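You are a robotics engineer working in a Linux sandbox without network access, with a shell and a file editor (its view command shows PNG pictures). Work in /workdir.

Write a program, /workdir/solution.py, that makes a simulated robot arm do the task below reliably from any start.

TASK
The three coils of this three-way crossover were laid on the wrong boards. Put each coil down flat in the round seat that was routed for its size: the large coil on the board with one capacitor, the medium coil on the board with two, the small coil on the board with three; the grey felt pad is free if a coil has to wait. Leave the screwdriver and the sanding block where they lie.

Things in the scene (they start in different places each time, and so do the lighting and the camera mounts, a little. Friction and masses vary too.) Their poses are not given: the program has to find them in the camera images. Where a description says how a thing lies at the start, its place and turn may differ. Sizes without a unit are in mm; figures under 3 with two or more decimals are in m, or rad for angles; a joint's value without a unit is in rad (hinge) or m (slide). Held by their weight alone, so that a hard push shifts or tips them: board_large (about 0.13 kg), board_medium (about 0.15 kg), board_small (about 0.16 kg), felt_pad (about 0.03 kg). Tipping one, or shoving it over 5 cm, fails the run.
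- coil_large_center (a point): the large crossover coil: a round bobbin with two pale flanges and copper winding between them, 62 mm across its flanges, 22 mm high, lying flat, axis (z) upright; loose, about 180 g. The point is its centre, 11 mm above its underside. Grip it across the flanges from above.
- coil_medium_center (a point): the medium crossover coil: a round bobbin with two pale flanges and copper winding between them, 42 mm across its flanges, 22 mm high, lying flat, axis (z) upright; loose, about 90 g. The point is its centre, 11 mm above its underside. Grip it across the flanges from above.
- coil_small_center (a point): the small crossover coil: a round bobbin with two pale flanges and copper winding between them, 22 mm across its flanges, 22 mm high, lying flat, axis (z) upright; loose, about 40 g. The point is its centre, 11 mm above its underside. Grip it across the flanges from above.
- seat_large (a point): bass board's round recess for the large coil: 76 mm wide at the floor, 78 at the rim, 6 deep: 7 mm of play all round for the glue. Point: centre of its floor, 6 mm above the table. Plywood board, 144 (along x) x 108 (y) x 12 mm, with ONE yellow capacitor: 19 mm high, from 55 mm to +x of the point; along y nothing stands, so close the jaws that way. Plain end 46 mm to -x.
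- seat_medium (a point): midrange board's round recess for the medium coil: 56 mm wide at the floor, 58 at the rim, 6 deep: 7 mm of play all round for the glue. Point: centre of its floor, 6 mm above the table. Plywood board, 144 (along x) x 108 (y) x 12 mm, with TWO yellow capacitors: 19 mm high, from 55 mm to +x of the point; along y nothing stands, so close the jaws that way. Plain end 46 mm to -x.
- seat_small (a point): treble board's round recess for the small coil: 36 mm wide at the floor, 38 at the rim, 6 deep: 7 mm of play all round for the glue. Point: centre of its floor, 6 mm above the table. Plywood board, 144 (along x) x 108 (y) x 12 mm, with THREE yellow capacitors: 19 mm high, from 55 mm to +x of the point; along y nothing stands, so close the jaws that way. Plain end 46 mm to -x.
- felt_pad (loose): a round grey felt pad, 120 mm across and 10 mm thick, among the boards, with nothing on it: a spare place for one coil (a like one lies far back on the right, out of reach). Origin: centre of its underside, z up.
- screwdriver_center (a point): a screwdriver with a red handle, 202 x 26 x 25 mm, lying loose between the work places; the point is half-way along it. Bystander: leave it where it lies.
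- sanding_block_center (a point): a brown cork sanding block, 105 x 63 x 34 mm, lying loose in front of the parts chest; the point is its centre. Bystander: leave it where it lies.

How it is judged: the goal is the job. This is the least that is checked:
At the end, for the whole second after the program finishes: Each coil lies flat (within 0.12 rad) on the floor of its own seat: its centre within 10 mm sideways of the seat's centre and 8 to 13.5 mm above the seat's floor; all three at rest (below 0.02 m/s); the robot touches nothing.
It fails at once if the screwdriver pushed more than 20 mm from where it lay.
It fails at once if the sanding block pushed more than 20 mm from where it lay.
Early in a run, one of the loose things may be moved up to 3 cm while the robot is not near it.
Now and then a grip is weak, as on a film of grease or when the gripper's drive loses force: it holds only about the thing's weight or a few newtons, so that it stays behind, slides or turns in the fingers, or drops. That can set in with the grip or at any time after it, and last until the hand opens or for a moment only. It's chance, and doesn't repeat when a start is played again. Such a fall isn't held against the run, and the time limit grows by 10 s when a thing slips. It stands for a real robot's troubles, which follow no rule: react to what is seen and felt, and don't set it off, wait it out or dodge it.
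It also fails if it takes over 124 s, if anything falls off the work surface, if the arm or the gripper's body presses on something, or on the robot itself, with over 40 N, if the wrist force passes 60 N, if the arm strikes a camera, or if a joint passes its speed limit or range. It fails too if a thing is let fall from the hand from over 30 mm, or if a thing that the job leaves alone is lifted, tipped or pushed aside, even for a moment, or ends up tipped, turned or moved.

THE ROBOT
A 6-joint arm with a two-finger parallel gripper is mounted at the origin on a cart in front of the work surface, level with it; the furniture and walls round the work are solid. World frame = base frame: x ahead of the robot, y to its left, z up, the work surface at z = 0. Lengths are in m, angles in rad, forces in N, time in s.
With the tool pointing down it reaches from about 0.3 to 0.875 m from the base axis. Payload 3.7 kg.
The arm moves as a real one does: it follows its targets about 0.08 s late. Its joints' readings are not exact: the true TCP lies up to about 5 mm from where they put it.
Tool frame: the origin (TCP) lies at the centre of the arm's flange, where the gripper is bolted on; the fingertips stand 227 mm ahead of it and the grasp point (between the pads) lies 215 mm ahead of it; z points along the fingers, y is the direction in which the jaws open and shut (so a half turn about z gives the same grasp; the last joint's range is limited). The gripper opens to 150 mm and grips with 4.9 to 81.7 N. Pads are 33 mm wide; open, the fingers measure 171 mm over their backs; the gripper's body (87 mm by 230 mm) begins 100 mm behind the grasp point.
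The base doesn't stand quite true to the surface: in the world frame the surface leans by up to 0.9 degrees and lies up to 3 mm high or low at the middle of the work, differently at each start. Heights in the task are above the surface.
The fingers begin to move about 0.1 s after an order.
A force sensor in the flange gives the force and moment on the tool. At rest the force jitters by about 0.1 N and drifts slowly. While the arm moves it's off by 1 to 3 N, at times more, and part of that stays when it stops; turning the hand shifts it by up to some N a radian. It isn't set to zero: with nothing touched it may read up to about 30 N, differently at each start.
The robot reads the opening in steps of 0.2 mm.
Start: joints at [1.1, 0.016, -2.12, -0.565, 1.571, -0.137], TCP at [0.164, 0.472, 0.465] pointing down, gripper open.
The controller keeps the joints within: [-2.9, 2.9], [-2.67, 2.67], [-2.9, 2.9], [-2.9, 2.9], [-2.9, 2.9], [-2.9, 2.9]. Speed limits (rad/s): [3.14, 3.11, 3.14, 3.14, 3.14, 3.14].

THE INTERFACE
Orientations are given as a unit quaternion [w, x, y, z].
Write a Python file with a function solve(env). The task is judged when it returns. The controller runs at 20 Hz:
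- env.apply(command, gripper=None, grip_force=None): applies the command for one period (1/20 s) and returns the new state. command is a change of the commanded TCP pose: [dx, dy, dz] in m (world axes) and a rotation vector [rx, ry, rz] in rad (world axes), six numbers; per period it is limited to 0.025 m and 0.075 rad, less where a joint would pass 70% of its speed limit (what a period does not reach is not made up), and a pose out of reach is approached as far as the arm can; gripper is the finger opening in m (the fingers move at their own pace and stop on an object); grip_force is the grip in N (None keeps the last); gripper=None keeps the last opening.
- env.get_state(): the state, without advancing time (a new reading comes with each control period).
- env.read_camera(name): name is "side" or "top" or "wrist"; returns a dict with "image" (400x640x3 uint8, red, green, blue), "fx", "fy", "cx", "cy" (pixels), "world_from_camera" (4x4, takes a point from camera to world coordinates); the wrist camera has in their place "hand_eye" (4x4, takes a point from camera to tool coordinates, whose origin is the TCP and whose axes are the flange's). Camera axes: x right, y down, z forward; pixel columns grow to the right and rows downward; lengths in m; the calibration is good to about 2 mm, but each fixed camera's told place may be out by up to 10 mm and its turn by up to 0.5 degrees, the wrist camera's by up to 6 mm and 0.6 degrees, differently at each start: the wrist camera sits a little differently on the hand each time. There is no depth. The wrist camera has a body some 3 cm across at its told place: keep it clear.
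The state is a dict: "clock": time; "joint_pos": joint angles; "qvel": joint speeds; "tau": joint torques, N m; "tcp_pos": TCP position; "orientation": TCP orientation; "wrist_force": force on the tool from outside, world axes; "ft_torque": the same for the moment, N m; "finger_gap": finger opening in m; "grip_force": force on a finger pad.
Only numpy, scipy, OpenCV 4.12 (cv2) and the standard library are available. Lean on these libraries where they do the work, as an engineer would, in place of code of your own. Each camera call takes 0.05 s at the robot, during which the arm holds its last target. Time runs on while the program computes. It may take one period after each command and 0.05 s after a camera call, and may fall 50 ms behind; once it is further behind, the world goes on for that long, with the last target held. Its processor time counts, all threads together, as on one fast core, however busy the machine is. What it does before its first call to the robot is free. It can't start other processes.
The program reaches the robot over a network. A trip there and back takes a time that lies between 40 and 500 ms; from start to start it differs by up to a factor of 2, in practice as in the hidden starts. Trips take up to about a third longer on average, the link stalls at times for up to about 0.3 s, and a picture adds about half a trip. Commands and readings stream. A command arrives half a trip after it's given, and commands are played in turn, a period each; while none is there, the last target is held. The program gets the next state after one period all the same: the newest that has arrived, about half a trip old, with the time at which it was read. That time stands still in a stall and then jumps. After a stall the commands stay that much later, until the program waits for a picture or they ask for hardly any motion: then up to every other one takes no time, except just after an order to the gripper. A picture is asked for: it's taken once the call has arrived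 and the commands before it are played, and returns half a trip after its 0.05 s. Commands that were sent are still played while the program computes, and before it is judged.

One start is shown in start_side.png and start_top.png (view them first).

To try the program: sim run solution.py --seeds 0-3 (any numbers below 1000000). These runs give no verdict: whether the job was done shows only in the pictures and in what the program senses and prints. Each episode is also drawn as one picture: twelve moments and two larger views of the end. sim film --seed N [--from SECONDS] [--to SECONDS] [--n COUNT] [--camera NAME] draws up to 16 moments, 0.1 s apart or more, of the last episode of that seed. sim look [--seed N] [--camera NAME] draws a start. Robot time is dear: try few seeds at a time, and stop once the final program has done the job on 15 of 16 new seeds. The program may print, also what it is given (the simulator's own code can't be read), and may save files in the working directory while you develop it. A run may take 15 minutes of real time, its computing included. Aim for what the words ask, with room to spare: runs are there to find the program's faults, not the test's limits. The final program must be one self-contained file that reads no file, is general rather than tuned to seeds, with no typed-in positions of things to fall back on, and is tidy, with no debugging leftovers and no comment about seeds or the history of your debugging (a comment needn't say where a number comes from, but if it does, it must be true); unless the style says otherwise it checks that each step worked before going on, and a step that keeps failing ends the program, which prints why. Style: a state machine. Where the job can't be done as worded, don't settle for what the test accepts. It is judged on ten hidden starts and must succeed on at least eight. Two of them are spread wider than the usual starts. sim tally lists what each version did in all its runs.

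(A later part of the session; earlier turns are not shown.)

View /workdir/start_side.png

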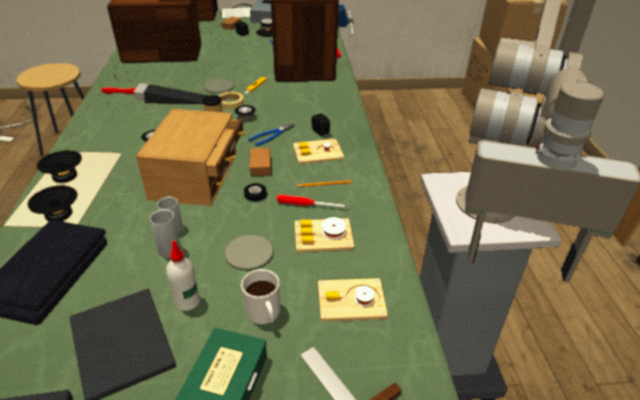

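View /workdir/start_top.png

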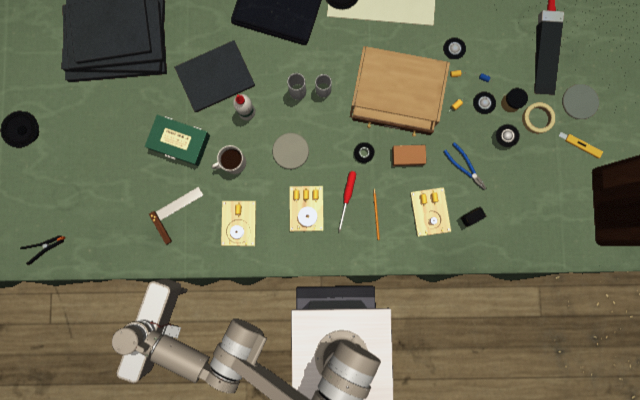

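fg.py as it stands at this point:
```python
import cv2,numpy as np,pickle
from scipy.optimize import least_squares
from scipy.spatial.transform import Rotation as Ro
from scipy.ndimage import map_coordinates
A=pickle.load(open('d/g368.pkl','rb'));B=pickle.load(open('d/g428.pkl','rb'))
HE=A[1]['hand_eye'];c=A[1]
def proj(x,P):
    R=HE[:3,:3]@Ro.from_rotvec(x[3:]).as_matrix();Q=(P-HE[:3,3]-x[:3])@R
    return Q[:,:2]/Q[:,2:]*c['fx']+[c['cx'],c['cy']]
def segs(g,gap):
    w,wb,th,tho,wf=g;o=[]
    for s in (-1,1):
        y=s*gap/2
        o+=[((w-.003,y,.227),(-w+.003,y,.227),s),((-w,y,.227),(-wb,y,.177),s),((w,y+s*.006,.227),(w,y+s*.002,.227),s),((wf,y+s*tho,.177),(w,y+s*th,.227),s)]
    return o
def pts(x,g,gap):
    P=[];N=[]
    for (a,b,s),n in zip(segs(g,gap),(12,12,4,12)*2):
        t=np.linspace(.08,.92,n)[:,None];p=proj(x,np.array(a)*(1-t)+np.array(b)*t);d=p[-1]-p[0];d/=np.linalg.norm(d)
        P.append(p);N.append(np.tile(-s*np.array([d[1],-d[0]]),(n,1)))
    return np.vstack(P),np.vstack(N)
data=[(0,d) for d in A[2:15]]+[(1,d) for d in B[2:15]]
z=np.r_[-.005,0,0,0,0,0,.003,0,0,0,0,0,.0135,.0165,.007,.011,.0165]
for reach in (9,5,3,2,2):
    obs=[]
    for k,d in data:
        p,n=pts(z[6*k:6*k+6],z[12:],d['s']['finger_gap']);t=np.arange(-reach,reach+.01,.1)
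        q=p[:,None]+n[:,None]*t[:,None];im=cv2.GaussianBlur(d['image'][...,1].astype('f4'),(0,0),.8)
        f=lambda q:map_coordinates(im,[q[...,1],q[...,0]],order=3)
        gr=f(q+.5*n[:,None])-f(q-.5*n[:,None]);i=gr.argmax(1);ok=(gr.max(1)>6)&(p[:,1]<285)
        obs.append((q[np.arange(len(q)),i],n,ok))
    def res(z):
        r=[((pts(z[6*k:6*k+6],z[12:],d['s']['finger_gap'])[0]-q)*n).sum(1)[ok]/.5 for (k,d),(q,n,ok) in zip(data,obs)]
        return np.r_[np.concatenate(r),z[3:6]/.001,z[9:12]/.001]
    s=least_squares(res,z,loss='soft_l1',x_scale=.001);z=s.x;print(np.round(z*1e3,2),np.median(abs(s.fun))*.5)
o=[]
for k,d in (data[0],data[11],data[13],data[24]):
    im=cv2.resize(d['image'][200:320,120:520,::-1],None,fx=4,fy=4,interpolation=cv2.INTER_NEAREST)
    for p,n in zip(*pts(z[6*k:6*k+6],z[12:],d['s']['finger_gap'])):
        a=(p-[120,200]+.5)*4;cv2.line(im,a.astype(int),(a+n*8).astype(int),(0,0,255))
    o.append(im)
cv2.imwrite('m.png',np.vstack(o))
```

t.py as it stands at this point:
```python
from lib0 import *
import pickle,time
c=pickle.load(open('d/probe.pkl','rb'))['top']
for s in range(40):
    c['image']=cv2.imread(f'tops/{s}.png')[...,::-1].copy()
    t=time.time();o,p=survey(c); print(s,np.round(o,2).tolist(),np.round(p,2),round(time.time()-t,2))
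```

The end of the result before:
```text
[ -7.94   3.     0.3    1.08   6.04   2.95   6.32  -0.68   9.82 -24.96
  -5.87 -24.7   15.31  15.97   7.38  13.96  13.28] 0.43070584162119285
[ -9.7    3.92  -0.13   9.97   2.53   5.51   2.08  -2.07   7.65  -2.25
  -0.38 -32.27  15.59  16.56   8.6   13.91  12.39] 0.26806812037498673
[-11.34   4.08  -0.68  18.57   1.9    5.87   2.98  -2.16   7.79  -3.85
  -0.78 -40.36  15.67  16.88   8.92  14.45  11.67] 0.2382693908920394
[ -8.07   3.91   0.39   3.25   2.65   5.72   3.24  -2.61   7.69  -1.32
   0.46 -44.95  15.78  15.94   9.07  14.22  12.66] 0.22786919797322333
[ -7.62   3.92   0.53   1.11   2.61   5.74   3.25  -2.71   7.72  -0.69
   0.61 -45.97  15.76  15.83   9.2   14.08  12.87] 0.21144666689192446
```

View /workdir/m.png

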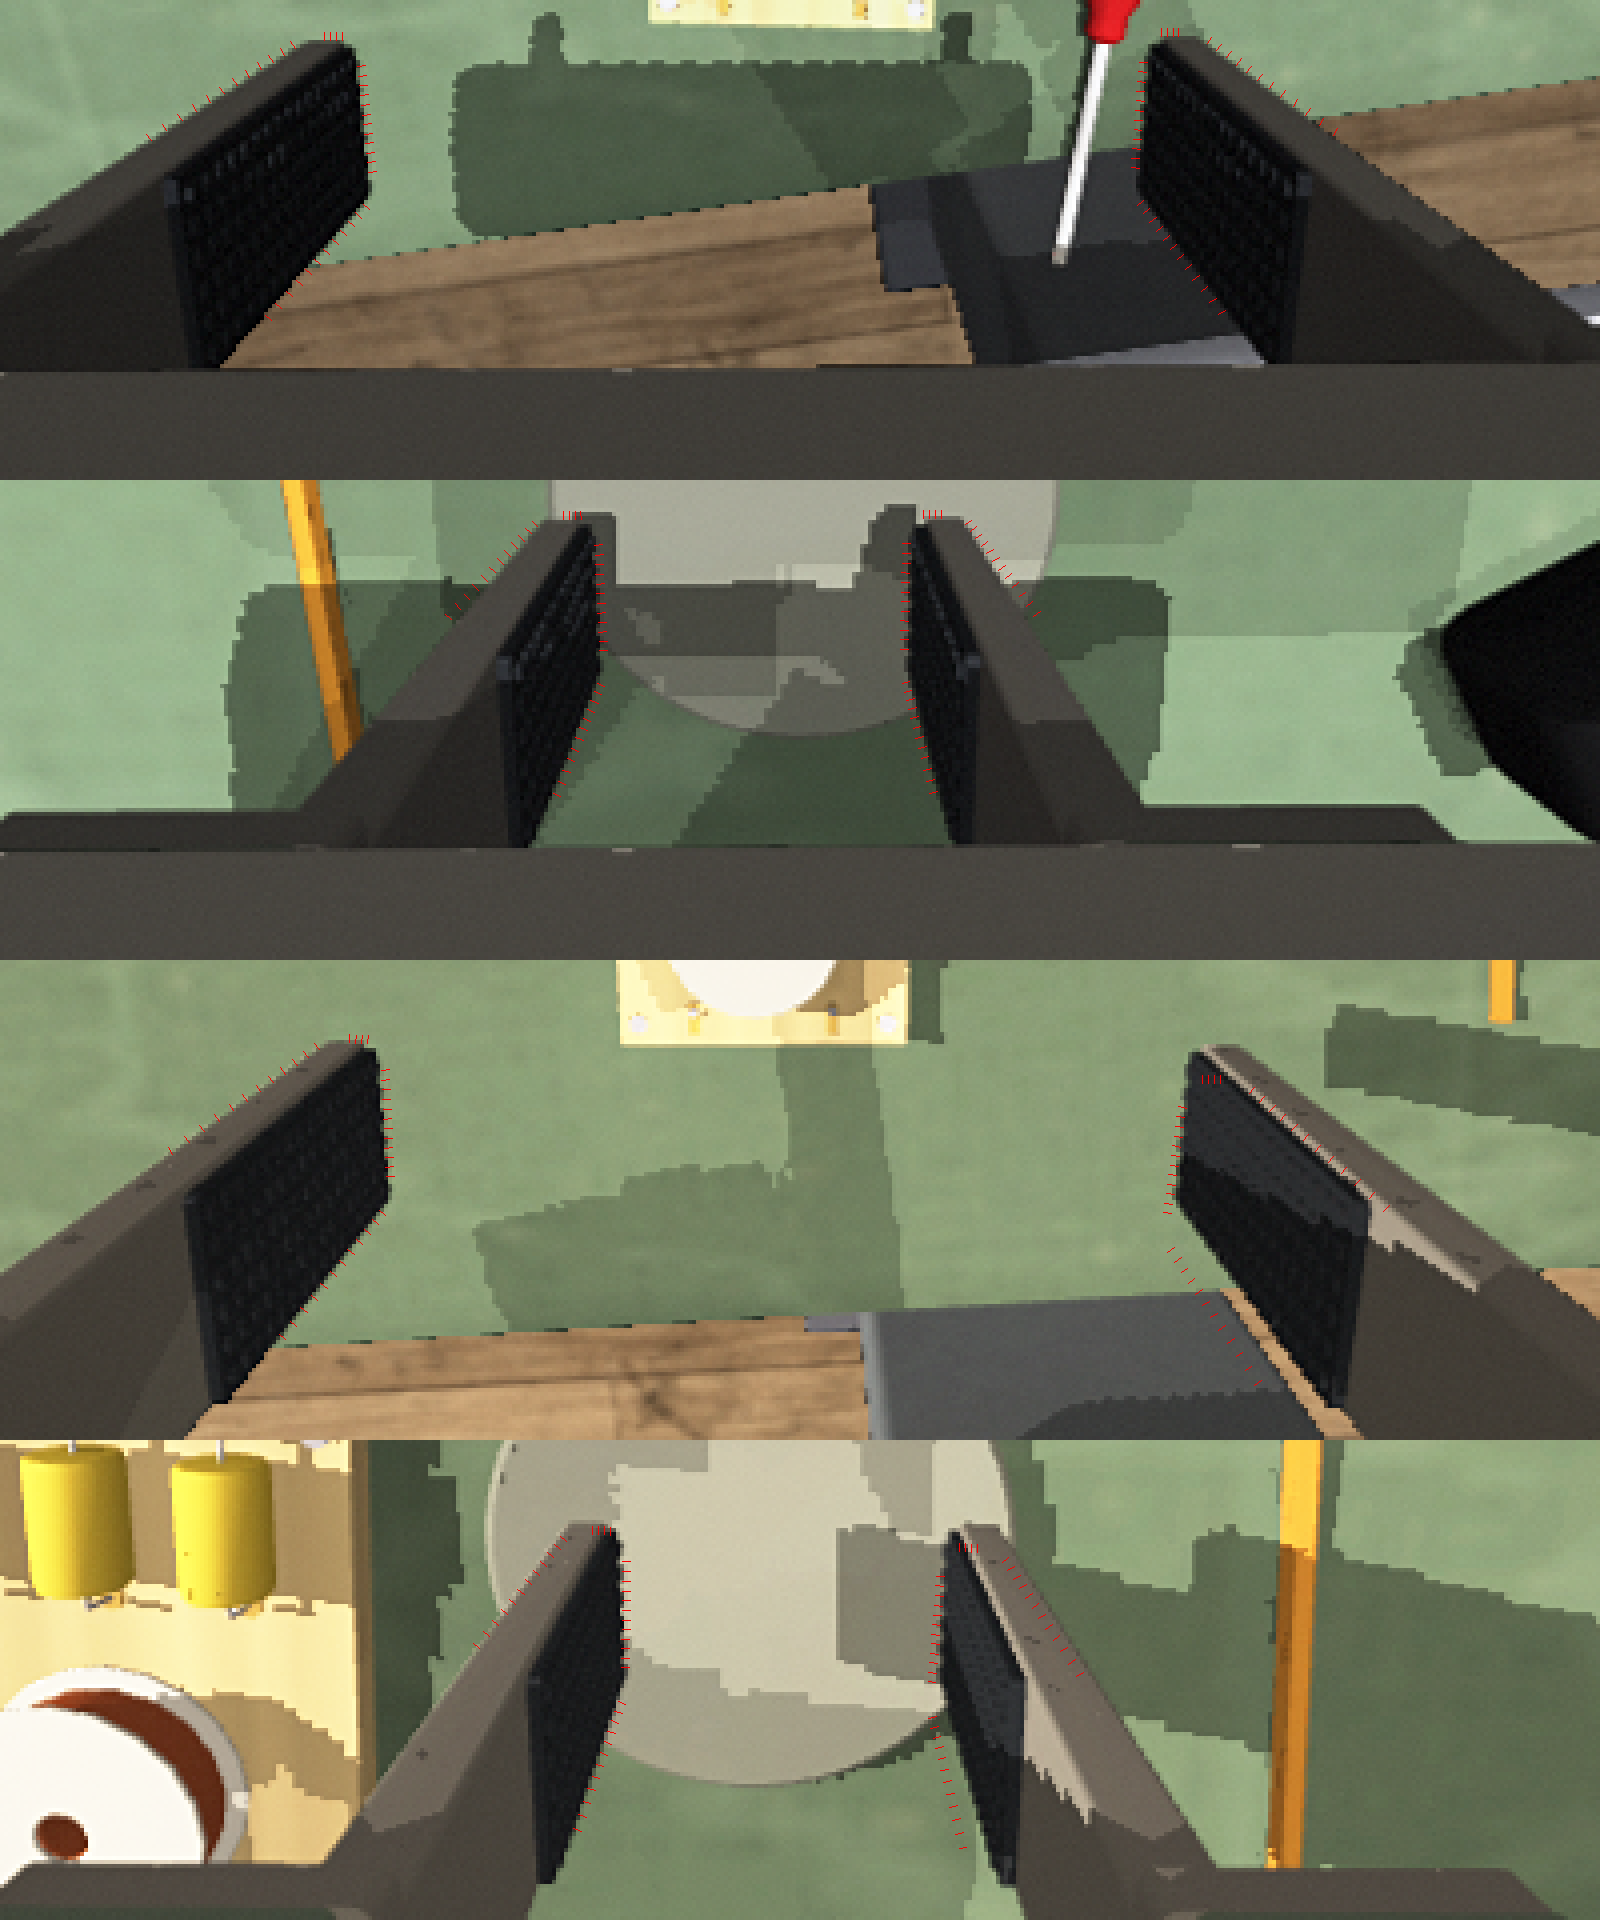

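```bash
cd /workdir; python3 - <<'E'
s=open('fg.py').read()
s=s.replace("w,wb,th,tho,wf=g;o=[]","w,wb,th,tho,wf=g;o=[]")
s=s.replace("o+=[((w-.003,y,.227),(-w+.003,y,.227),s),((-w,y,.227),(-wb,y,.177),s),((w,y+s*.006,.227),(w,y+s*.002,.227),s),((wf,y+s*tho,.177),(w,y+s*th,.227),s)]",
"o+=[((w-.002,y,.227),(-w+.002,y,.227),s),((-w,y,.227),(-w,y,.177),s),((-.002,y+s*th,wb),(w,y+s*th,wb),s),((w,y+s*th,.177),(w,y+s*th,.227),s)]")
s=s.replace("z=np.r_[-.005,0,0,0,0,0,.003,0,0,0,0,0,.0135,.0165,.007,.011,.0165]","z=np.r_[-.007,.004,0,0,0,0,.006,-.002,.001,0,0,0,.016,.165,.002,.011,.0165]")
s=s.replace("d['image'][...,1].astype('f4')","40*np.log(d['image'][...,1].astype('f4')+10)").replace("(9,5,3,2,2)","(5,4,3,2,2)").replace("z[3:6]/.001,z[9:12]/.001","z[3:6]/.002,z[9:12]/.002")
open('fg.py','w').write(s)
E
python3 fg.py
```

View /workdir/m.png

```text
[ -6.61   4.15   1.18  -1.02   1.49   6.87   3.37  -0.5    9.07 -14.22
  -3.18   4.24  14.8  168.07   2.99  11.    16.5 ] 0.14179709655235048
[ -6.68   3.87   0.78  -1.05   2.61   6.58  -0.49  -0.75   8.21   1.51
  -2.85  -2.75  14.88 165.     2.75  11.    16.5 ] 0.13307402778038738
[ -6.69   3.81   0.89  -1.05   2.78   6.31  -0.5   -0.79   8.02   1.67
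  -2.77  -2.94  14.89 164.79   2.73  11.    16.5 ] 0.12857894720030288
[ -6.61   3.91   1.14  -1.47   2.36   6.42  -0.62  -0.77   7.76   2.35
  -2.84  -2.85  14.89 164.4    2.74  11.    16.5 ] 0.10598921314930206
[ -6.44   3.97   1.3   -2.48   2.12   6.57  -0.63  -0.78   7.68   2.38
  -2.78  -2.82  14.88 164.27   2.74  11.    16.5 ] 0.10552338087752762
```

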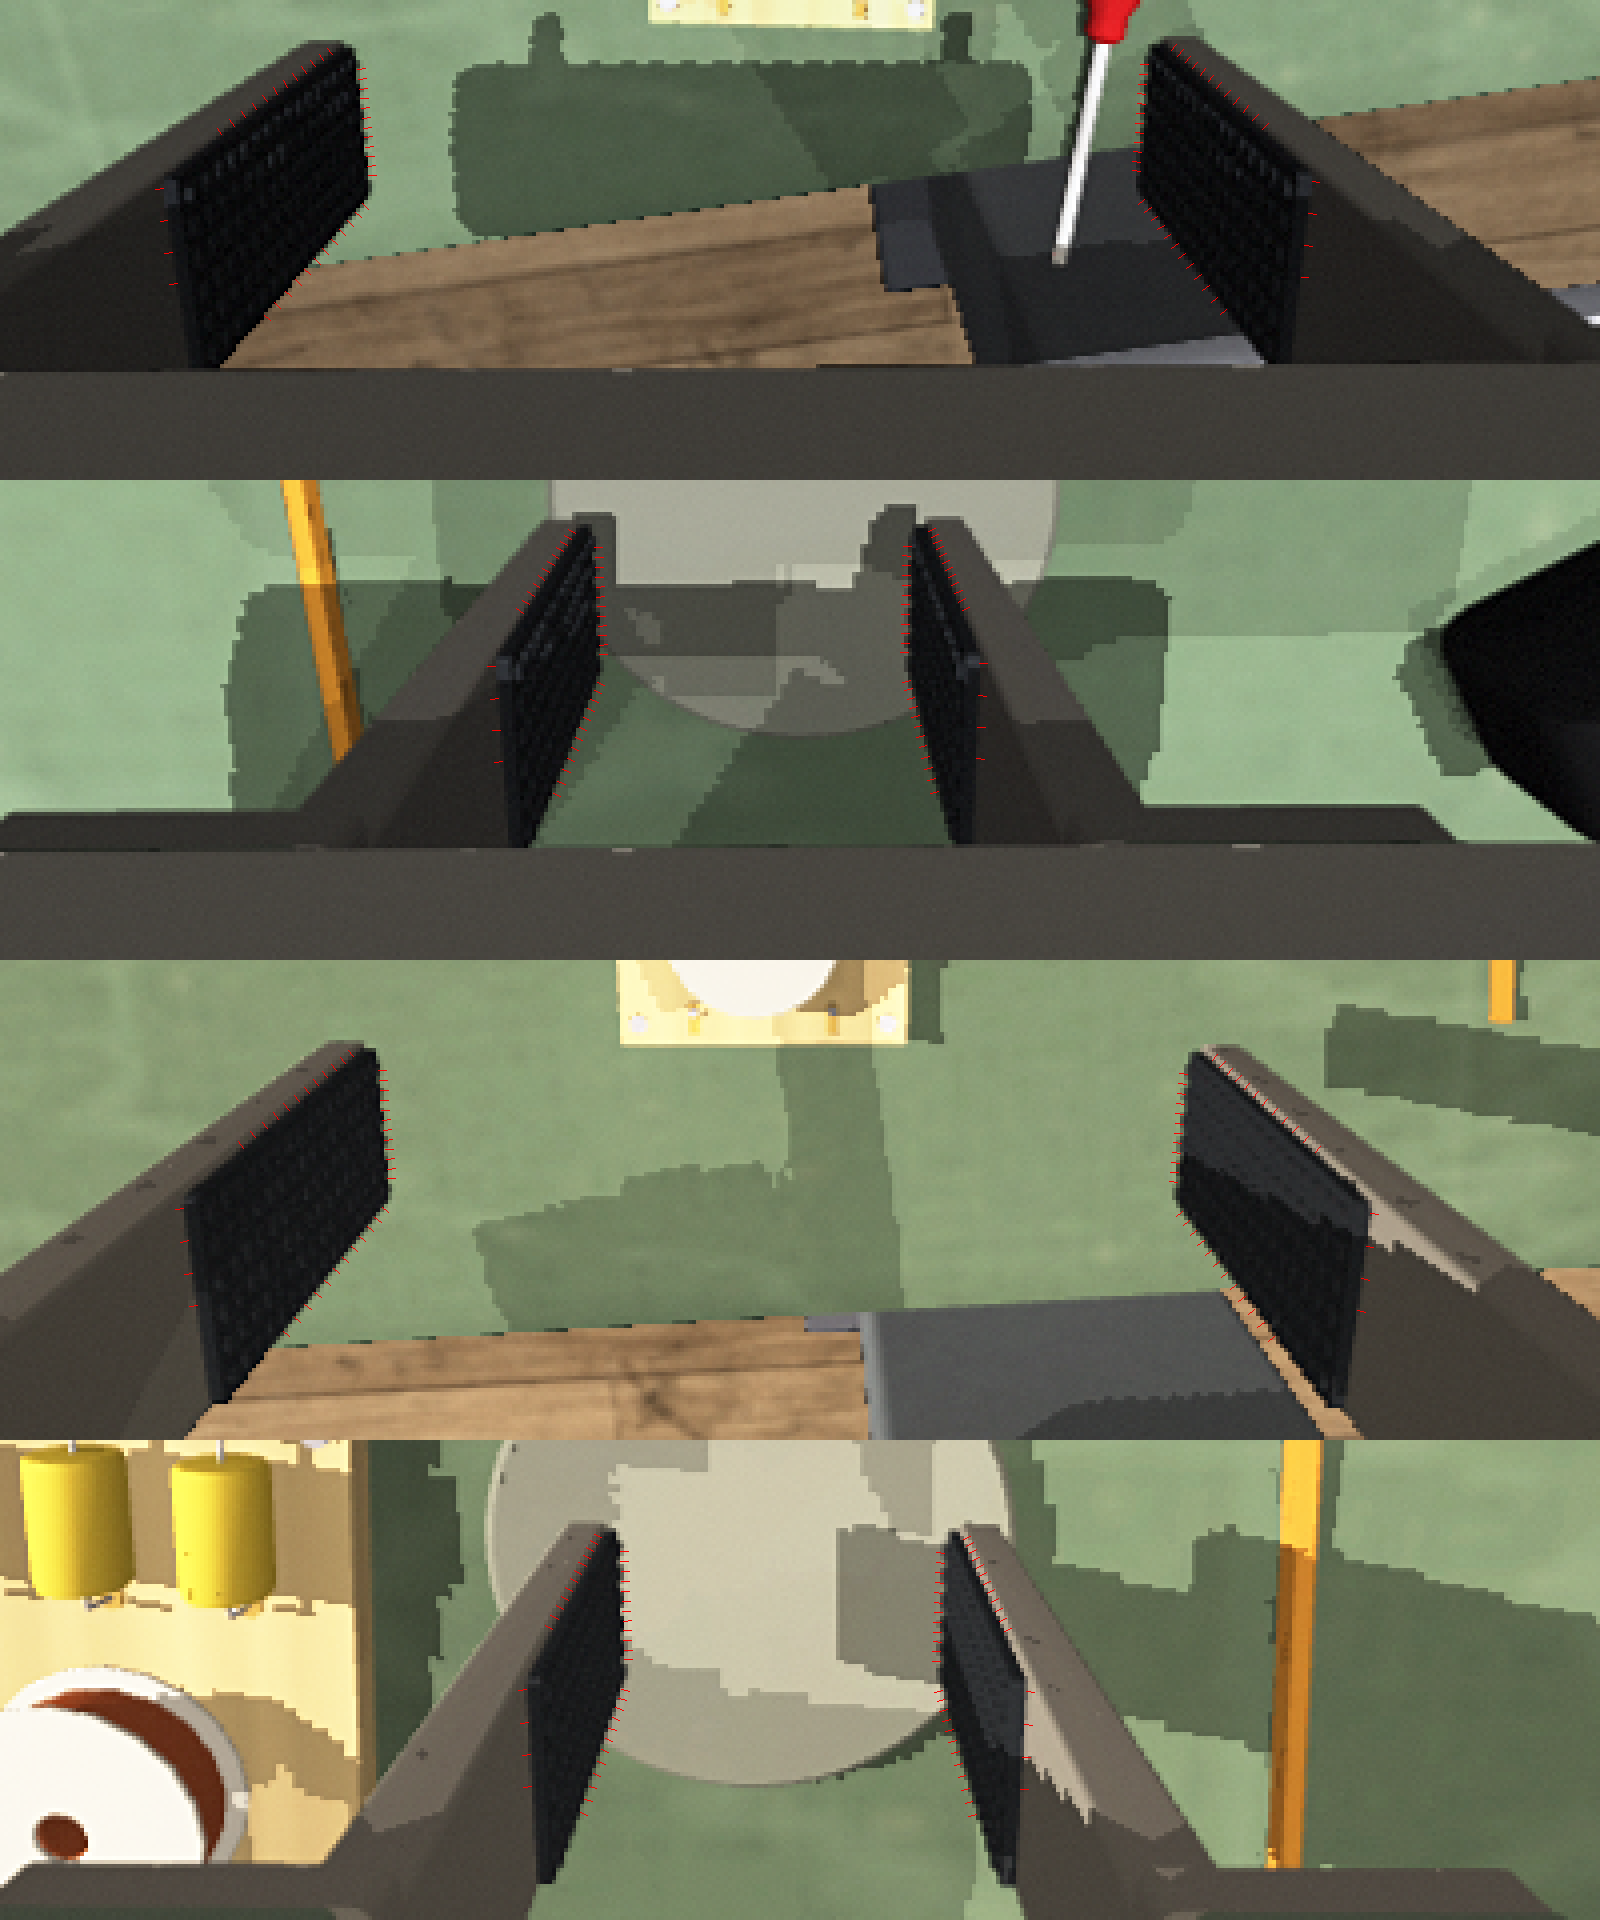

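```bash
cd /workdir; cat > vision.py <<'E'
"""Put the three crossover coils into their own seats.

The overhead camera gives a rough map.  The wrist camera, calibrated on the finger pads,
measures each coil and seat just before it is used, and the force sensor ends each descent.
`Job` is the state machine.  Units: m, rad, N, s.
"""
from collections import Counter
from dataclasses import dataclass, field

import cv2
import numpy as np
from scipy.ndimage import map_coordinates
from scipy.optimize import least_squares, linear_sum_assignment
from scipy.spatial.transform import Rotation

# The things
COIL_RADIUS = {"large": 0.031, "medium": 0.021, "small": 0.011}
COIL_HALF = 0.011
FLANGE = 0.0025                     # thickness of a flange, and its overhang over the winding
BORE = 0.18                         # radius of the centre hole, as a share of the coil's
PLAY = 0.007
SEAT_DEPTH = 0.006
BOARD_HALF = np.array([0.072, 0.054])
BOARD_MIDDLE = np.array([0.026, 0.0])           # seen from the seat
BOARD_TOP = 0.012
CAPACITOR_X = 0.070
CAPACITOR_Y = {"large": (0.0,), "medium": (-0.018, 0.018), "small": (-0.031, 0.0, 0.031)}
FELT_RADIUS = 0.060
FELT_TOP = 0.010

# The robot; the rubber pad's size is the one that fits its outline in wrist pictures
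TIP = 0.227
PAD_HALF, PAD_ROOT, PAD_THICKNESS = 0.0149, 0.1645, 0.00275
REACH = (0.28, 0.86)
PERIOD = 0.05

UP = np.array([0.0, 0.0, 1.0])


def unit(v):
    return v / (np.linalg.norm(v, axis=-1, keepdims=True) + 1e-12)


def heading(yaw):
    return np.array([np.cos(yaw), np.sin(yaw), 0.0])


def apart(a, b):
    """Horizontal distance."""
    return np.linalg.norm(a[..., :2] - b[..., :2], axis=-1)


def at_height(point, z):
    return np.array([point[0], point[1], z])


def rigid(rotation, position):
    matrix = np.eye(4)
    matrix[:3, :3], matrix[:3, 3] = rotation.as_matrix(), position
    return matrix


def ramp(value, low, high):
    return np.clip((value - low) / (high - low), 0, 1).astype(np.float32)


def segment(start, end, count):
    return np.linspace(start, end, count + 2)[1:-1]


def level_grid(centre, half, step):
    """Level square grid of points about a centre; rows run along x, columns along y."""
    k = np.arange(-round(half / step), round(half / step) + 1) * step
    x, y = np.meshgrid(k, k, indexing="ij")
    return centre + np.stack([x, y, 0 * x], -1)


# ---------------------------------------------------------------- pictures

class View:
    """A picture, the pose it was taken from, and maps of what its pixels look like.

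    Colours are log ratios of the channels less those of the green cloth, which makes them
    nearly independent of shadows and of the colour of the light.
    """

    def __init__(self, shot, pose):
        self.shot, self.pose, self.eye = shot, pose, pose[:3, 3]
        self.focal = np.array([shot["fx"], shot["fy"]])
        self.middle = np.array([shot["cx"], shot["cy"]])
        self.rgb = shot["image"].astype(np.float32)
        self.visible = np.ones(self.rgb.shape[:2], np.float32)
        r, g, b = cv2.split(np.log(self.rgb + 4))
        red, blue = r - g, b - g
        cloth = (red < min(-0.03, np.percentile(red[::4, ::4], 5))) | (red < -0.03) & (blue < -0.08)
        red, blue, light = (m - np.median(m[cloth][::7]) for m in (red, blue, g))
        self.thing = np.maximum(ramp(red, 0.04, 0.11), ramp(self.rgb[..., 0], 215, 245))
        self.odd = np.maximum(self.thing, ramp(np.maximum(-red, abs(blue)), 0.10, 0.18))
        self.yellow = ramp(-blue, 0.35, 0.55)
        self.pale = ramp(blue, 0.04, 0.11) * ramp(-red, -0.36, -0.28) * ramp(light, -1.1, -0.7)
        self.copper = ramp(red, 0.45, 0.65) * ramp(-red, -1.7, -1.4) * ramp(-blue, -0.05, 0.15)

    def project(self, points):
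        local = (points - self.eye) @ self.pose[:3, :3]
        return local[..., :2] / local[..., 2:] * self.focal + self.middle

    def on_level(self, pixel, z):
        ray = self.pose[:3, :3] @ np.append((pixel - self.middle) / self.focal, 1.0)
        return self.eye + ray * (z - self.eye[2]) / ray[2]

    def sample(self, layer, points):
        """A map's values at a two-dimensional array of world points."""
        return cv2.remap(layer, self.project(points).astype(np.float32), None, cv2.INTER_LINEAR)

    def hide(self, points):
        """Mark the convex hull of some world points as blocking the view."""
        hull = cv2.convexHull(np.round(self.project(points)).astype(np.int32))
        cv2.fillConvexPoly(self.visible, hull, 0.0)

    def normals(self, points, outward, along):
        """Unit picture normals of an outline, turned to the side that `outward` points to."""
        pixels = self.project(points)
        normal = unit(self.project(points + 1e-4 * along) - pixels)[:, ::-1] * [1, -1]
        side = np.sum(normal * (self.project(points + 1e-4 * outward) - pixels), 1)
        return normal * np.where(side < 0, -1, 1)[:, None]

    @cached_property
    def features(self):
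        """Edge direction (as a doubled angle), paleness and copper: what a coil is matched on."""
        gx, gy = (cv2.Sobel(self.rgb, -1, *d, scale=1 / 8) for d in ((1, 0), (0, 1)))
        xx, yy, xy = (cv2.transform(m, np.ones((1, 3))) for m in (gx * gx, gy * gy, gx * gy))
        power = xx + yy + 30
        return cv2.merge([(xx - yy) / power, 2 * xy / power, self.pale, self.copper])


def find_edges(layer, pixels, normals, reach, least):
    """Look along each normal for the steepest fall of a grey map, or change of a colour picture.

    Returns the edge pixels and which of them are clear edges.
    """
    steps = np.arange(-reach - 0.75, reach + 0.76, 0.25)
    rays = (pixels[:, None] + normals[:, None] * steps[:, None]).astype(np.float32)
    profile = cv2.remap(layer, rays, None, cv2.INTER_CUBIC, borderMode=cv2.BORDER_REPLICATE)
    fall = profile[:, :-6] - profile[:, 6:]
    if fall.ndim == 3:
        fall = np.linalg.norm(fall, axis=2)
    peak = fall.argmax(1)
    clear = (fall.max(1) > least) & (peak > 0) & (peak < fall.shape[1] - 1)
    return pixels + normals * steps[3:-3][peak][:, None], clear


def fit_edges(start, prior, spread, tracks):
    """Robustly move a model's parameters so that its outlines fall on the edges found.

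    A track is (parameters -> pixels, normals, edge pixels, clear).  Returns the parameters
    and the share of outline points that ended within a pixel of an edge.
    """
    def misses(x):
        return np.concatenate([np.sum((draw(x) - edges) * normals, 1)[clear]
                               for draw, normals, edges, clear in tracks])

    def residuals(x):
        return np.concatenate([misses(x) / 0.4, (x - prior) / spread])

    x = least_squares(residuals, start, loss="soft_l1", x_scale=spread, ftol=1e-4, max_nfev=12).x
    return x, np.sum(abs(misses(x)) < 1) / max(1, sum(len(track[3]) for track in tracks))


# ---------------------------------------------------------------- the wrist camera's mount

def pad_outlines(gap):
    """Points round both rubber pads in tool axes, with outward and along-the-edge directions."""
    rows = []
    for side in (-1, 1):
        face, back = side * gap / 2, side * (gap / 2 + PAD_THICKNESS)
        for start, end, outward, count in (
                ((PAD_HALF, face, TIP), (-PAD_HALF, face, TIP), (0, 0, 1), 12),
                ((-PAD_HALF, face, TIP), (-PAD_HALF, face, 0.18), (-1, 0, 0), 12),
                ((PAD_HALF, back, TIP), (PAD_HALF, back, 0.17), (1, 0, 0), 12),
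                ((PAD_HALF, back, PAD_ROOT), (-0.004, back, PAD_ROOT), (0, 0, -1), 5)):
            along = unit(np.subtract(end, start))
            rows += [(point, outward, along) for point in segment(start, end, count)]
    return np.array(rows).transpose(1, 0, 2)


def calibrate_mount(shots, gap):
    """The hand-eye transform that puts the black pads where they are seen, or None.

    The pictures are averaged, which keeps the pads and washes out what lies behind them.
    """
    told = shots[0]["hand_eye"]
    view = View(shots[0], told)
    dark = -np.log(np.mean([shot["image"][..., 1] for shot in shots], 0).astype(np.float32) + 10)
    points, outward, along = pad_outlines(gap)
    normals = view.normals(points, outward, along)

    def mount(x):
        return told @ rigid(Rotation.from_rotvec(x[3:]), x[:3])

    def draw(x):
        return view.project((points - mount(x)[:3, 3]) @ mount(x)[:3, :3] @ told[:3, :3].T + view.eye)

    k = np.arange(-0.012, 0.0121, 0.0015)
    shifts = np.stack(np.meshgrid(k, k, k), -1).reshape(-1, 3)
    pixels = view.project(points - (shifts @ told[:3, :3].T)[:, None])
    inner, outer = (cv2.remap(dark, (pixels + d * normals).astype(np.float32), None, cv2.INTER_LINEAR)
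                    for d in (-2, 2))
    x = np.append(shifts[np.clip(inner - outer, -0.6, 0.6).sum(1).argmax()], np.zeros(3))
    for reach in (3, 2, 1.5):
        track = (draw, normals, *find_edges(dark, draw(x), normals, reach, 0.12))
        x, share = fit_edges(x, np.zeros(6), np.repeat([0.006, 0.004], 3), [track])
    return mount(x) if share > 0.6 else None


# ---------------------------------------------------------------- boards and felt pad

@dataclass
class Place:
    """A board (`top` is over its seat's centre) or the felt pad (`top` is its middle)."""
    name: str
    top: np.ndarray
    yaw: float = 0.0

    @property
    def is_felt(self):
        return self.name == "felt"

    @property
    def floor(self):
        """Where the middle of a coil's underside belongs."""
        return self.top - UP * (0.0 if self.is_felt else SEAT_DEPTH)

    @property
    def table_height(self):
        return self.top[2] - (FELT_TOP if self.is_felt else BOARD_TOP)

    @property
    def axes(self):
        return Rotation.from_euler("z", self.yaw).as_matrix()

    def outside(self, points):
        """Horizontal distance of points from the outline, negative within it."""
        if self.is_felt:
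            return apart(points, self.top) - FELT_RADIUS
        local = ((points - self.top) @ self.axes)[..., :2]
        return np.max(abs(local - BOARD_MIDDLE) - BOARD_HALF, -1)

    def outline(self):
        """Points round the top face and their outward directions, in the place's own axes."""
        if self.is_felt:
            outward = np.array([heading(a) for a in np.arange(90) * np.pi / 45])
            return FELT_RADIUS * outward, outward
        corners = [np.append(BOARD_MIDDLE + BOARD_HALF * s, 0) for s in ((1, -1), (1, 1), (-1, 1), (-1, -1))]
        points = np.vstack([segment(corners[i], corners[(i + 1) % 4], 24) for i in range(4)])
        return points, np.repeat([heading(i * np.pi / 2) for i in range(4)], 24, 0)


def outline_scores(layer, name, yaws, step):
    """For each yaw and cell of a level map: how well a place's outline fits there (at most 1)."""
    cells = level_grid(np.zeros(3), 0.075 if name == "felt" else 0.128, step)
    scores = []
    for yaw in yaws:
        distance = Place(name, np.zeros(3), yaw).outside(cells)
        inner, outer = (distance < 0) & (distance > -0.02), (distance > 0) & (distance < 0.012)
        kernel = (inner / inner.sum() - outer / outer.sum()).astype(np.float32)
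        scores.append(cv2.filter2D(layer, -1, kernel, borderType=cv2.BORDER_CONSTANT))
    return np.array(scores)


def capacitor_scores(view, board):
    """How well the yellow on a board agrees with each board's row of capacitors (at most 1)."""
    across = np.linspace(-0.045, 0.045, 46)
    local = np.array([[(CAPACITOR_X + dx, y, 0.012) for y in across] for dx in (-0.006, 0.0, 0.006)])
    seen = view.sample(view.yellow, board.top + local @ board.axes.T).mean(0) + 1e-6
    return {name: unit(seen) @ unit(1.0 * (abs(across[:, None] - ys).min(1) < 0.009))
            for name, ys in CAPACITOR_Y.items()}


def measure_place(view, place):
    """Find a board or the felt pad near where it is thought to be; None if it is not there."""
    step = 0.003
    cells = level_grid(place.top, 0.19, step)
    layer = view.thing * view.pale if place.is_felt else view.thing
    yaws = place.yaw + ([0.0] if place.is_felt else np.arange(-5, 6) * 0.07)
    scores = outline_scores(view.sample((layer - 0.5) * view.visible, cells), place.name, np.atleast_1d(yaws), step)
    scores[:, apart(cells, place.top) > 0.06] = -1
    k, i, j = np.unravel_index(scores.argmax(), scores.shape)
    prior = x = np.append(cells[i, j], [0.0, 0.0, np.atleast_1d(yaws)[k]])
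    local, outward = place.outline()

    def turn(x):
        return Rotation.from_euler("xyz", x[3:]).as_matrix().T

    spread = np.array([0.01, 0.01, 0.01, 0.004, 0.004, 0.1])
    for edge_layer, reach, least in ((layer, 7, 0.3), (layer, 3, 0.3), (view.rgb[..., 0].copy(), 1.5, 6)):
        seen = view.sample(view.visible, (x[:3] + local @ turn(x))[None])[0] > 0.99
        if seen.sum() < 30:
            return None

        def draw(x, points=local[seen]):
            return view.project(x[:3] + points @ turn(x))

        out = outward[seen] @ turn(x)
        normals = view.normals(x[:3] + local[seen] @ turn(x), out, np.cross(UP, out))
        x, share = fit_edges(x, prior, spread, [(draw, normals, *find_edges(edge_layer, draw(x), normals, reach, least))])
    found = Place(place.name, x[:3], x[5])
    LOG('place', place.name, x*1e3, share, seen.sum())
    if share < 0.6 or abs(found.table_height) > 0.02:
        return None
    if not place.is_felt:
        rows = capacitor_scores(view, found)
        if max(rows, key=rows.get) != place.name:
            return None
    return found


# ---------------------------------------------------------------- coils

@dataclass
class Coil:
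    name: str
    centre: np.ndarray
    axis: np.ndarray = field(default_factory=UP.copy)

    @property
    def radius(self):
        return COIL_RADIUS[self.name]

    @property
    def tilt(self):
        return np.arccos(min(1.0, abs(self.axis[2])))

    @property
    def drop(self):
        """How far the lowest point lies below the centre."""
        return COIL_HALF * np.cos(self.tilt) + self.radius * np.sin(self.tilt)

    def ring(self, radius, height, count=40):
        """Points on a circle about the axis, and their radial directions."""
        first = unit(np.cross(self.axis, np.eye(3)[np.argmin(abs(self.axis))]))
        angle = np.linspace(0, 2 * np.pi, count, endpoint=False)[:, None]
        radial = np.cos(angle) * first + np.sin(angle) * np.cross(self.axis, first)
        return self.centre + height * self.axis + radius * radial, radial

    def seen_from(self, eye):
        """What shows: edges as (points, along), pale and copper patches as (points, weight)."""
        coil = Coil(self.name, self.centre, self.axis * np.sign(self.axis @ (eye - self.centre)))
        sight = unit(eye - coil.centre)
        inside, core = COIL_HALF - FLANGE, coil.radius - FLANGE

        def facing(radius, height):
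            """The part of a ring that is turned to the eye and not behind the nearer flange."""
            points, radial = coil.ring(radius, height)
            rays = unit(eye - points)
            crossing = points + rays * ((inside - height) / np.maximum(rays @ coil.axis, 1e-3))[:, None]
            clear = np.linalg.norm(crossing - coil.centre - inside * coil.axis, axis=1) > coil.radius + 0.001
            keep = (np.sum(radial * rays, 1) > 0) & (clear | (height >= inside))
            return points[keep], radial[keep]

        rim, radial = coil.ring(coil.radius, COIL_HALF)
        away = np.sum(radial * (eye - rim), 1) <= 0
        rings = [(rim[away], radial[away]), facing(coil.radius, -COIL_HALF), facing(core, -inside)]
        if len(rings[-1][0]):
            rings.append(facing(coil.radius, inside))
        if sight @ coil.axis > 0.5:
            rings.append(coil.ring(BORE * coil.radius, COIL_HALF, 12))
        points, radial = map(np.vstack, zip(*rings))
        face = np.vstack([coil.ring(f * coil.radius, COIL_HALF)[0] for f in (0.45, 0.8)])
        pale = [(face, np.full(len(face), sight @ coil.axis))]
        for height in (FLANGE / 2 - COIL_HALF, COIL_HALF - FLANGE / 2):
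            patch, out = facing(coil.radius, height)
            pale.append((patch, 0.5 * np.maximum(out @ sight, 0)))
        winding = [facing(core, height) for height in np.linspace(-0.7, 0.7, 4) * inside]
        copper = [(patch, 2 * np.maximum(out @ sight, 0)) for patch, out in winding]
        bore, out = coil.ring(0.5 * BORE * coil.radius, COIL_HALF, 12)
        copper.append((bore, 2.0 * (out @ sight < 0) * (sight @ coil.axis)))
        return ((points, np.cross(coil.axis, radial)),
                *(tuple(map(np.concatenate, zip(*patches))) for patches in (pale, copper)))


def leaning(tilt, count, turn):
    return [np.cos(tilt) * UP + np.sin(tilt) * heading(a) for a in np.arange(count) * turn / count]


ANY_AXIS = ([UP] + leaning(0.25, 6, 2 * np.pi) + leaning(0.55, 10, 2 * np.pi)
            + leaning(1.05, 12, 2 * np.pi) + leaning(np.pi / 2, 10, np.pi))


def match_coil(view, coil, reach):
    """Slide a coil's expected look over the picture: the best score (at most 1) and the coil there."""
    (points, along), (pale, pale_weight), (copper, copper_weight) = coil.seen_from(view.eye)
    anchor = view.project(coil.centre)
    scale = view.focal[0] / max(0.1, (coil.centre - view.eye) @ view.pose[:3, 2])
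    half, slide = int(2.0 * scale * np.hypot(coil.radius, COIL_HALF)) + 2, int(scale * reach) + 1
    template = np.zeros((2 * half + 1, 2 * half + 1, 4), np.float32)
    corner = np.round(anchor) - half
    nx, ny = view.normals(points, along, along).T
    total = pale_weight.sum() + copper_weight.sum()
    for channel, where, weight in ((0, points, 0.6 * (nx * nx - ny * ny) / len(points)),
                                   (1, points, 0.6 * 2 * nx * ny / len(points)),
                                   (2, pale, 0.4 * pale_weight / total),
                                   (3, copper, 0.4 * copper_weight / total)):
        u, v = np.clip(np.round(view.project(where) - corner), 0, 2 * half).astype(int).T
        np.add.at(template, (v, u, channel), weight)
    size = 2 * (half + slide) + 1
    window = cv2.warpAffine(view.features, np.column_stack([np.eye(2), slide - corner]), (size, size))
    _, score, _, best = cv2.minMaxLoc(cv2.matchTemplate(window, template, cv2.TM_CCORR))
    return score, Coil(coil.name, view.on_level(anchor + best - slide, coil.centre[2]), coil.axis)


def spot_coil(view, guess, reach):
    """Best match near a guess: upright if that is convincing, otherwise lying any way."""
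    best = match_coil(view, Coil(guess.name, guess.centre, guess.axis), reach)
    if best[0] < SURE_MATCH:
        best = max([best] + [match_coil(view, Coil(guess.name, guess.centre, axis), reach) for axis in ANY_AXIS],
                   key=lambda match: match[0])
    return best


SURE_MATCH, FAIR_MATCH = 0.8, 0.62


def refine_coil(views, coil, height_spread):
    """Fit a coil's place and tilt to its edges in the views; None if they do not support it."""
    spread = np.array([0.01, 0.01, height_spread, 0.15, 0.15, 0.15])
    start = coil.centre
    for reach in (2.5, 1.5, 1.5):
        tracks = []
        for view in views:
            points, along = coil.seen_from(view.eye)[0]

            def draw(x, view=view, arms=points - coil.centre):
                return view.project(x[:3] + Rotation.from_rotvec(x[3:]).apply(arms))

            normals = view.normals(points, along, along)
            tracks.append((draw, normals, *find_edges(view.rgb, view.project(points), normals, reach, 8)))
        x, share = fit_edges(np.append(coil.centre, np.zeros(3)), np.append(start, np.zeros(3)), spread, tracks)
        axis = Rotation.from_rotvec(x[3:]).apply(coil.axis)
        coil = Coil(coil.name, x[:3], axis if axis[2] > 0 else -axis)
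    LOG('coil', coil.name, coil.centre*1e3, coil.axis, share)
    return coil if share > 0.5 else None


def triangulate(views, sightings):
    """The point nearest to the lines from each view's eye through its sighting."""
    rays = [unit(point - view.eye) for view, point in zip(views, sightings)]
    across = [np.eye(3) - np.outer(ray, ray) for ray in rays]
    return np.linalg.solve(sum(across), sum(a @ view.eye for a, view in zip(across, views)))


def map_scene(view):
    """Rough places and coils from the overhead picture; None if any of them is not found."""
    step = 0.004
    cells = level_grid(UP * BOARD_TOP, REACH[1] + 0.1, step)
    cells = cells[len(cells) // 2 + round(0.15 / step):]
    reachable = (REACH[0] < apart(cells, UP)) & (apart(cells, UP) < REACH[1])
    yaws = np.arange(-11, 12) * 0.07
    scores = outline_scores(view.sample(view.thing, cells), "board", yaws, step) * reachable
    boards = []
    for _ in range(8):
        k, i, j = np.unravel_index(scores.argmax(), scores.shape)
        board = Place("board", cells[i, j], yaws[k])
        boards.append((board, scores[k, i, j], capacitor_scores(view, board)))
        scores[:, board.outside(cells) < 0.03] = 0
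    merit = np.array([[fit * rows[name] for _, fit, rows in boards] for name in COIL_RADIUS])
    chosen = linear_sum_assignment(merit, maximize=True)
    places = {name: Place(name, boards[k][0].top, boards[k][0].yaw) for name, k in zip(COIL_RADIUS, chosen[1])}

    matches = [[match_coil(view, Coil(name, board.top + UP * COIL_HALF), 0.04) for board in places.values()]
               for name in COIL_RADIUS]
    likeness = np.array([[score for score, _ in row] for row in matches])
    order = linear_sum_assignment(likeness, maximize=True)[1]
    coils = {name: row[k][1] for name, row, k in zip(COIL_RADIUS, matches, order)}

    felt = outline_scores(view.sample(view.thing * view.pale, cells), "felt", [0.0], step)[0] * reachable
    places["felt"] = Place("felt", at_height(cells[np.unravel_index(felt.argmax(), felt.shape)], FELT_TOP))
    LOG('map', merit[chosen], np.sort(merit.ravel())[-4], likeness, order, felt.max())
    if merit[chosen].min() < 0.4 or felt.max() < 0.65:
        return None
    return places, coils
E
sed -i 's/^from dataclasses import dataclass, field/&\nfrom functools import cached_property/' vision.py
cat > t.py <<'E'
import vision as V, pickle,time,cv2,numpy as np
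np.set_printoptions(precision=2,suppress=True,linewidth=200)
V.LOG=lambda *a:print(*[str(x).replace('\n','') for x in a])
c=pickle.load(open('d/probe.pkl','rb'))['top']
for s in range(40):
    c['image']=cv2.imread(f'tops/{s}.png')[...,::-1].copy()
    t=time.process_time();r=V.map_scene(V.View(c,c['world_from_camera']))
    if r is None or s<3: print(s,r is None,time.process_time()-t)
E
python3 t.py
```

```bash
cd /workdir; cat > t2.py <<'E'
import vision as V, pickle,time,cv2,numpy as np
from vision import *
np.set_printoptions(precision=2,suppress=True,linewidth=200)
V.LOG=lambda *a:print('   ',*[str(x).replace('\n','') for x in a])
for f in ('g368','g428'):
    D=pickle.load(open(f'd/{f}.pkl','rb'))
    places,coils=map_scene(View(D[0],D[0]['world_from_camera']))
    for idx in ([1],[5],[9],[1,3]):
        t=time.process_time();M=calibrate_mount([D[i] for i in idx],.15);print(None if M is None else (M[:3,3]-D[1]['hand_eye'][:3,3])*1e3,time.process_time()-t)
    def view(d):
        s=d['s'];T=rigid(Rotation.from_quat(s['orientation'],scalar_first=True),s['tcp_pos']);return View(d,T@M)
    for i in (3,5,7,9):
        vs=[view(D[i]),view(D[i+1])];p=min(places.values(),key=lambda p:apart(p.top,D[i]['s']['tcp_pos']))
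        for v in vs:
            t=time.process_time();r=measure_place(v,p);assert r
        print('t',time.process_time()-t)
        if p.is_felt: continue
        for n in coils:
            print(n,[round(match_coil(v,Coil(n,r.top+UP*.008),.05)[0],2) for v in vs])
        c=min(coils.values(),key=lambda c:apart(c.centre,p.top))
        t=time.process_time();sc,c=spot_coil(vs[1],c,.05);print(sc,c.axis,time.process_time()-t);c=refine_coil(vs,c,.01);print('rel',(c.centre-r.top)*1e3,time.process_time()-t)
    print('touch',D[-1]['s']['tcp_pos'][2]*1e3-227)
E
python3 t2.py
```

```text
map [0.72 0.74 0.74] 0.4234319426862485 [[0.58 0.36 0.88] [0.86 0.38 0.56] [0.55 0.73 0.5 ]] [2 0 1] 0.9136176
0 False 0.5080943499999999
map [0.67 0.74 0.74] 0.40244777079075594 [[0.5  0.33 0.87] [0.84 0.47 0.54] [0.59 0.69 0.52]] [2 0 1] 0.87484396
1 False 0.4361017600000001
map [0.81 0.79 0.68] 0.46631046807235277 [[0.57 0.35 0.86] [0.86 0.49 0.56] [0.58 0.76 0.54]] [2 0 1] 0.89975524
2 False 0.456793271
map [0.68 0.8  0.65] 0.3929863610745182 [[0.54 0.35 0.85] [0.9  0.43 0.57] [0.58 0.75 0.5 ]] [2 0 1] 0.8882961
map [0.82 0.78 0.87] 0.5093377782194153 [[0.53 0.38 0.86] [0.82 0.39 0.56] [0.62 0.72 0.5 ]] [2 0 1] 0.8915056
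map [0.86 0.83 0.85] 0.5097159279944202 [[0.48 0.49 0.85] [0.82 0.47 0.54] [0.6  0.78 0.53]] [2 0 1] 0.9163118
map [0.81 0.8  0.84] 0.4954319536309917 [[0.56 0.37 0.87] [0.86 0.47 0.56] [0.63 0.73 0.53]] [2 0 1] 0.8967279
map [0.77 0.66 0.69] 0.445507452266582 [[0.52 0.39 0.89] [0.84 0.39 0.58] [0.64 0.68 0.5 ]] [2 0 1] 0.9007899
map [0.82 0.89 0.85] 0.5035770660479697 [[0.51 0.52 0.88] [0.82 0.56 0.56] [0.64 0.75 0.5 ]] [2 0 1] 0.9160406
map [0.83 0.73 0.85] 0.4854021652041521 [[0.57 0.44 0.87] [0.84 0.54 0.57] [0.6  0.75 0.54]] [2 0 1] 0.87608296
map [0.76 0.7  0.76] 0.4670750714651652 [[0.5  0.42 0.88] [0.87 0.45 0.55] [0.58 0.7  0.5 ]] [2 0 1] 0.88859314
map [0.64 0.71 0.72] 0.39535893563542596 [[0.5  0.38 0.89] [0.88 0.4  0.58] [0.59 0.67 0.55]] [2 0 1] 0.8911632
map [0.81 0.83 0.83] 0.4690274519352858 [[0.48 0.33 0.83] [0.87 0.43 0.56] [0.66 0.75 0.53]] [2 0 1] 0.89342487
map [0.75 0.72 0.73] 0.43574057334726557 [[0.47 0.48 0.88] [0.88 0.41 0.59] [0.6  0.81 0.5 ]] [2 0 1] 0.88429415
map [0.69 0.74 0.76] 0.4403527469582815 [[0.47 0.41 0.9 ] [0.9  0.44 0.55] [0.55 0.73 0.51]] [2 0 1] 0.90093106
map [0.78 0.7  0.78] 0.4510103400702525 [[0.52 0.44 0.89] [0.86 0.48 0.57] [0.57 0.76 0.53]] [2 0 1] 0.897973
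map [0.83 0.71 0.8 ] 0.48127504115293673 [[0.56 0.32 0.85] [0.82 0.4  0.56] [0.63 0.8  0.5 ]] [2 0 1] 0.9140448
map [0.65 0.72 0.67] 0.376096354773119 [[0.53 0.3  0.89] [0.86 0.45 0.56] [0.62 0.74 0.52]] [2 0 1] 0.8925571
map [0.78 0.71 0.78] 0.4557568987639515 [[0.54 0.33 0.84] [0.86 0.5  0.55] [0.58 0.78 0.55]] [2 0 1] 0.9043232
map [0.82 0.8  0.81] 0.47251203798841523 [[0.55 0.35 0.89] [0.87 0.41 0.54] [0.61 0.77 0.52]] [2 0 1] 0.8855794
map [0.75 0.77 0.71] 0.43569506594452817 [[0.48 0.4  0.86] [0.87 0.44 0.54] [0.59 0.79 0.51]] [2 0 1] 0.8929108
map [0.79 0.78 0.76] 0.4569001219135939 [[0.56 0.34 0.89] [0.81 0.49 0.57] [0.65 0.74 0.61]] [2 0 1] 0.8922625
map [0.88 0.83 0.82] 0.5054819995139811 [[0.56 0.37 0.84] [0.81 0.42 0.54] [0.59 0.71 0.5 ]] [2 0 1] 0.8919452
map [0.79 0.77 0.76] 0.4587812004949074 [[0.51 0.31 0.9 ] [0.84 0.36 0.58] [0.61 0.67 0.54]] [2 0 1] 0.9162182
map [0.78 0.83 0.82] 0.4775972409924469 [[0.62 0.44 0.86] [0.81 0.51 0.56] [0.62 0.7  0.51]] [2 0 1] 0.9178051
map [0.77 0.66 0.78] 0.44980159290673516 [[0.55 0.35 0.88] [0.89 0.41 0.58] [0.6  0.71 0.51]] [2 0 1] 0.88309216
map [0.66 0.8  0.8 ] 0.4679357771636645 [[0.5  0.39 0.87] [0.86 0.45 0.55] [0.6  0.76 0.52]] [2 0 1] 0.8828895
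map [0.78 0.81 0.82] 0.4634699662905622 [[0.56 0.32 0.86] [0.83 0.44 0.58] [0.63 0.76 0.55]] [2 0 1] 0.9220688
map [0.77 0.66 0.74] 0.4432181813992871 [[0.58 0.45 0.88] [0.82 0.48 0.54] [0.61 0.73 0.49]] [2 0 1] 0.9095515
map [0.66 0.76 0.77] 0.47470922643679736 [[0.52 0.32 0.88] [0.83 0.46 0.6 ] [0.61 0.76 0.54]] [2 0 1] 0.89361036
map [0.72 0.72 0.77] 0.45346605742423646 [[0.52 0.45 0.89] [0.87 0.48 0.57] [0.6  0.77 0.55]] [2 0 1] 0.9031537
map [0.82 0.85 0.81] 0.47121302704236095 [[0.57 0.48 0.9 ] [0.84 0.56 0.56] [0.63 0.71 0.5 ]] [2 0 1] 0.8904644
map [0.84 0.73 0.84] 0.48684771846351493 [[0.53 0.43 0.85] [0.85 0.41 0.53] [0.61 0.73 0.49]] [2 0 1] 0.92152613
map [0.83 0.71 0.78] 0.47657825139239757 [[0.62 0.46 0.85] [0.81 0.45 0.56] [0.6  0.7  0.53]] [2 0 1] 0.8874489
map [0.77 0.79 0.76] 0.45945866770718974 [[0.59 0.33 0.86] [0.84 0.43 0.55] [0.58 0.73 0.52]] [2 0 1] 0.8851463
map [0.78 0.68 0.73] 0.4475812328573219 [[0.53 0.34 0.89] [0.8  0.49 0.57] [0.62 0.72 0.59]] [2 0 1] 0.9033981
map [0.77 0.79 0.81] 0.453732221394918 [[0.53 0.35 0.88] [0.86 0.53 0.56] [0.63 0.74 0.51]] [2 0 1] 0.8867159
map [0.76 0.79 0.81] 0.4631058225353468 [[0.58 0.4  0.87] [0.89 0.39 0.54] [0.57 0.71 0.49]] [2 0 1] 0.9027569
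map [0.73 0.81 0.72] 0.42146696047462817 [[0.54 0.43 0.88] [0.84 0.42 0.56] [0.63 0.74 0.53]] [2 0 1] 0.88618535
map [0.78 0.79 0.76] 0.4479455087835 [[0.6  0.34 0.89] [0.84 0.46 0.55] [0.59 0.77 0.51]] [2 0 1] 0.9039105
```

```text
    map [0.85 0.76 0.82] 0.496314646321453 [[0.61 0.4  0.87] [0.82 0.48 0.54] [0.63 0.71 0.58]] [2 0 1] 0.89815784
[-6.24  4.33  1.5 ] 0.2064647530000001
[-6.31  4.22  1.45] 0.24872108199999987
[-6.48  4.33  1.39] 0.22213859099999977
[-6.16  4.19  1.54] 0.31243837900000004
    place medium [ 374.98  211.91    9.36    1.62   -2.81 -175.53] 1.0 96
    place medium [ 375.23  211.67    9.2     4.05   -1.85 -176.29] 1.0 96
t 0.13465347999999988
large [0.26, 0.25]
medium [0.41, 0.45]
small [0.85, 0.83]
0.8752336502075195 [0.25 0.   0.97] 0.74318565
    coil small [373.47 214.08   9.16] [ 0.11 -0.02  0.99] 1.0
rel [-1.76  2.41 -0.04] 0.8177347600000004
    place small [485.17  26.57   7.97   2.74  -1.45 -33.9 ] 1.0 96
    place small [485.19  26.1    7.85   6.33  -4.62 -33.99] 1.0 96
t 0.09856388999999943
large [0.89, 0.89]
medium [0.47, 0.5]
small [0.49, 0.5]
0.8152381777763367 [0. 0. 1.] 0.016432620000000675
    coil large [480.92  27.46  14.76] [ 0.01 -0.01  1.  ] 0.9897959183673469
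rel [-4.27  1.36  6.9 ] 0.07101677999999989
    place large [562.51 216.34  11.06   2.47  -1.64   8.61] 1.0 96
    place large [562.81 216.04  10.83   4.16  -2.9    8.68] 1.0 96
t 0.09233901999999983
large [0.46, 0.44]
medium [0.84, 0.88]
small [0.53, 0.51]
0.7993526458740234 [0.25 0.   0.97] 0.8836702699999996
    coil medium [559.95 211.31  10.31] [ 0.02 -0.02  1.  ] 0.9693877551020408
rel [-2.86 -4.73 -0.52] 0.9581260399999998
Traceback (most recent call last):
  File "/workdir/t2.py", line 15, in <module>
    t=time.process_time();r=measure_place(v,p);assert r
                            ~~~~~~~~~~~~~^^^^^
  File "/workdir/vision.py", line 285, in measure_place
    yaws = place.yaw + ([0.0] if place.is_felt else np.arange(-5, 6) * 0.07)
           ~~~~~~~~~~^~~~~~~~~~~~~~~~~~~~~~~~~~~~~~~~~~~~~~~~~~~~~~~~~~~~~~~
TypeError: unsupported operand type(s) for +: 'float' and 'list'
```

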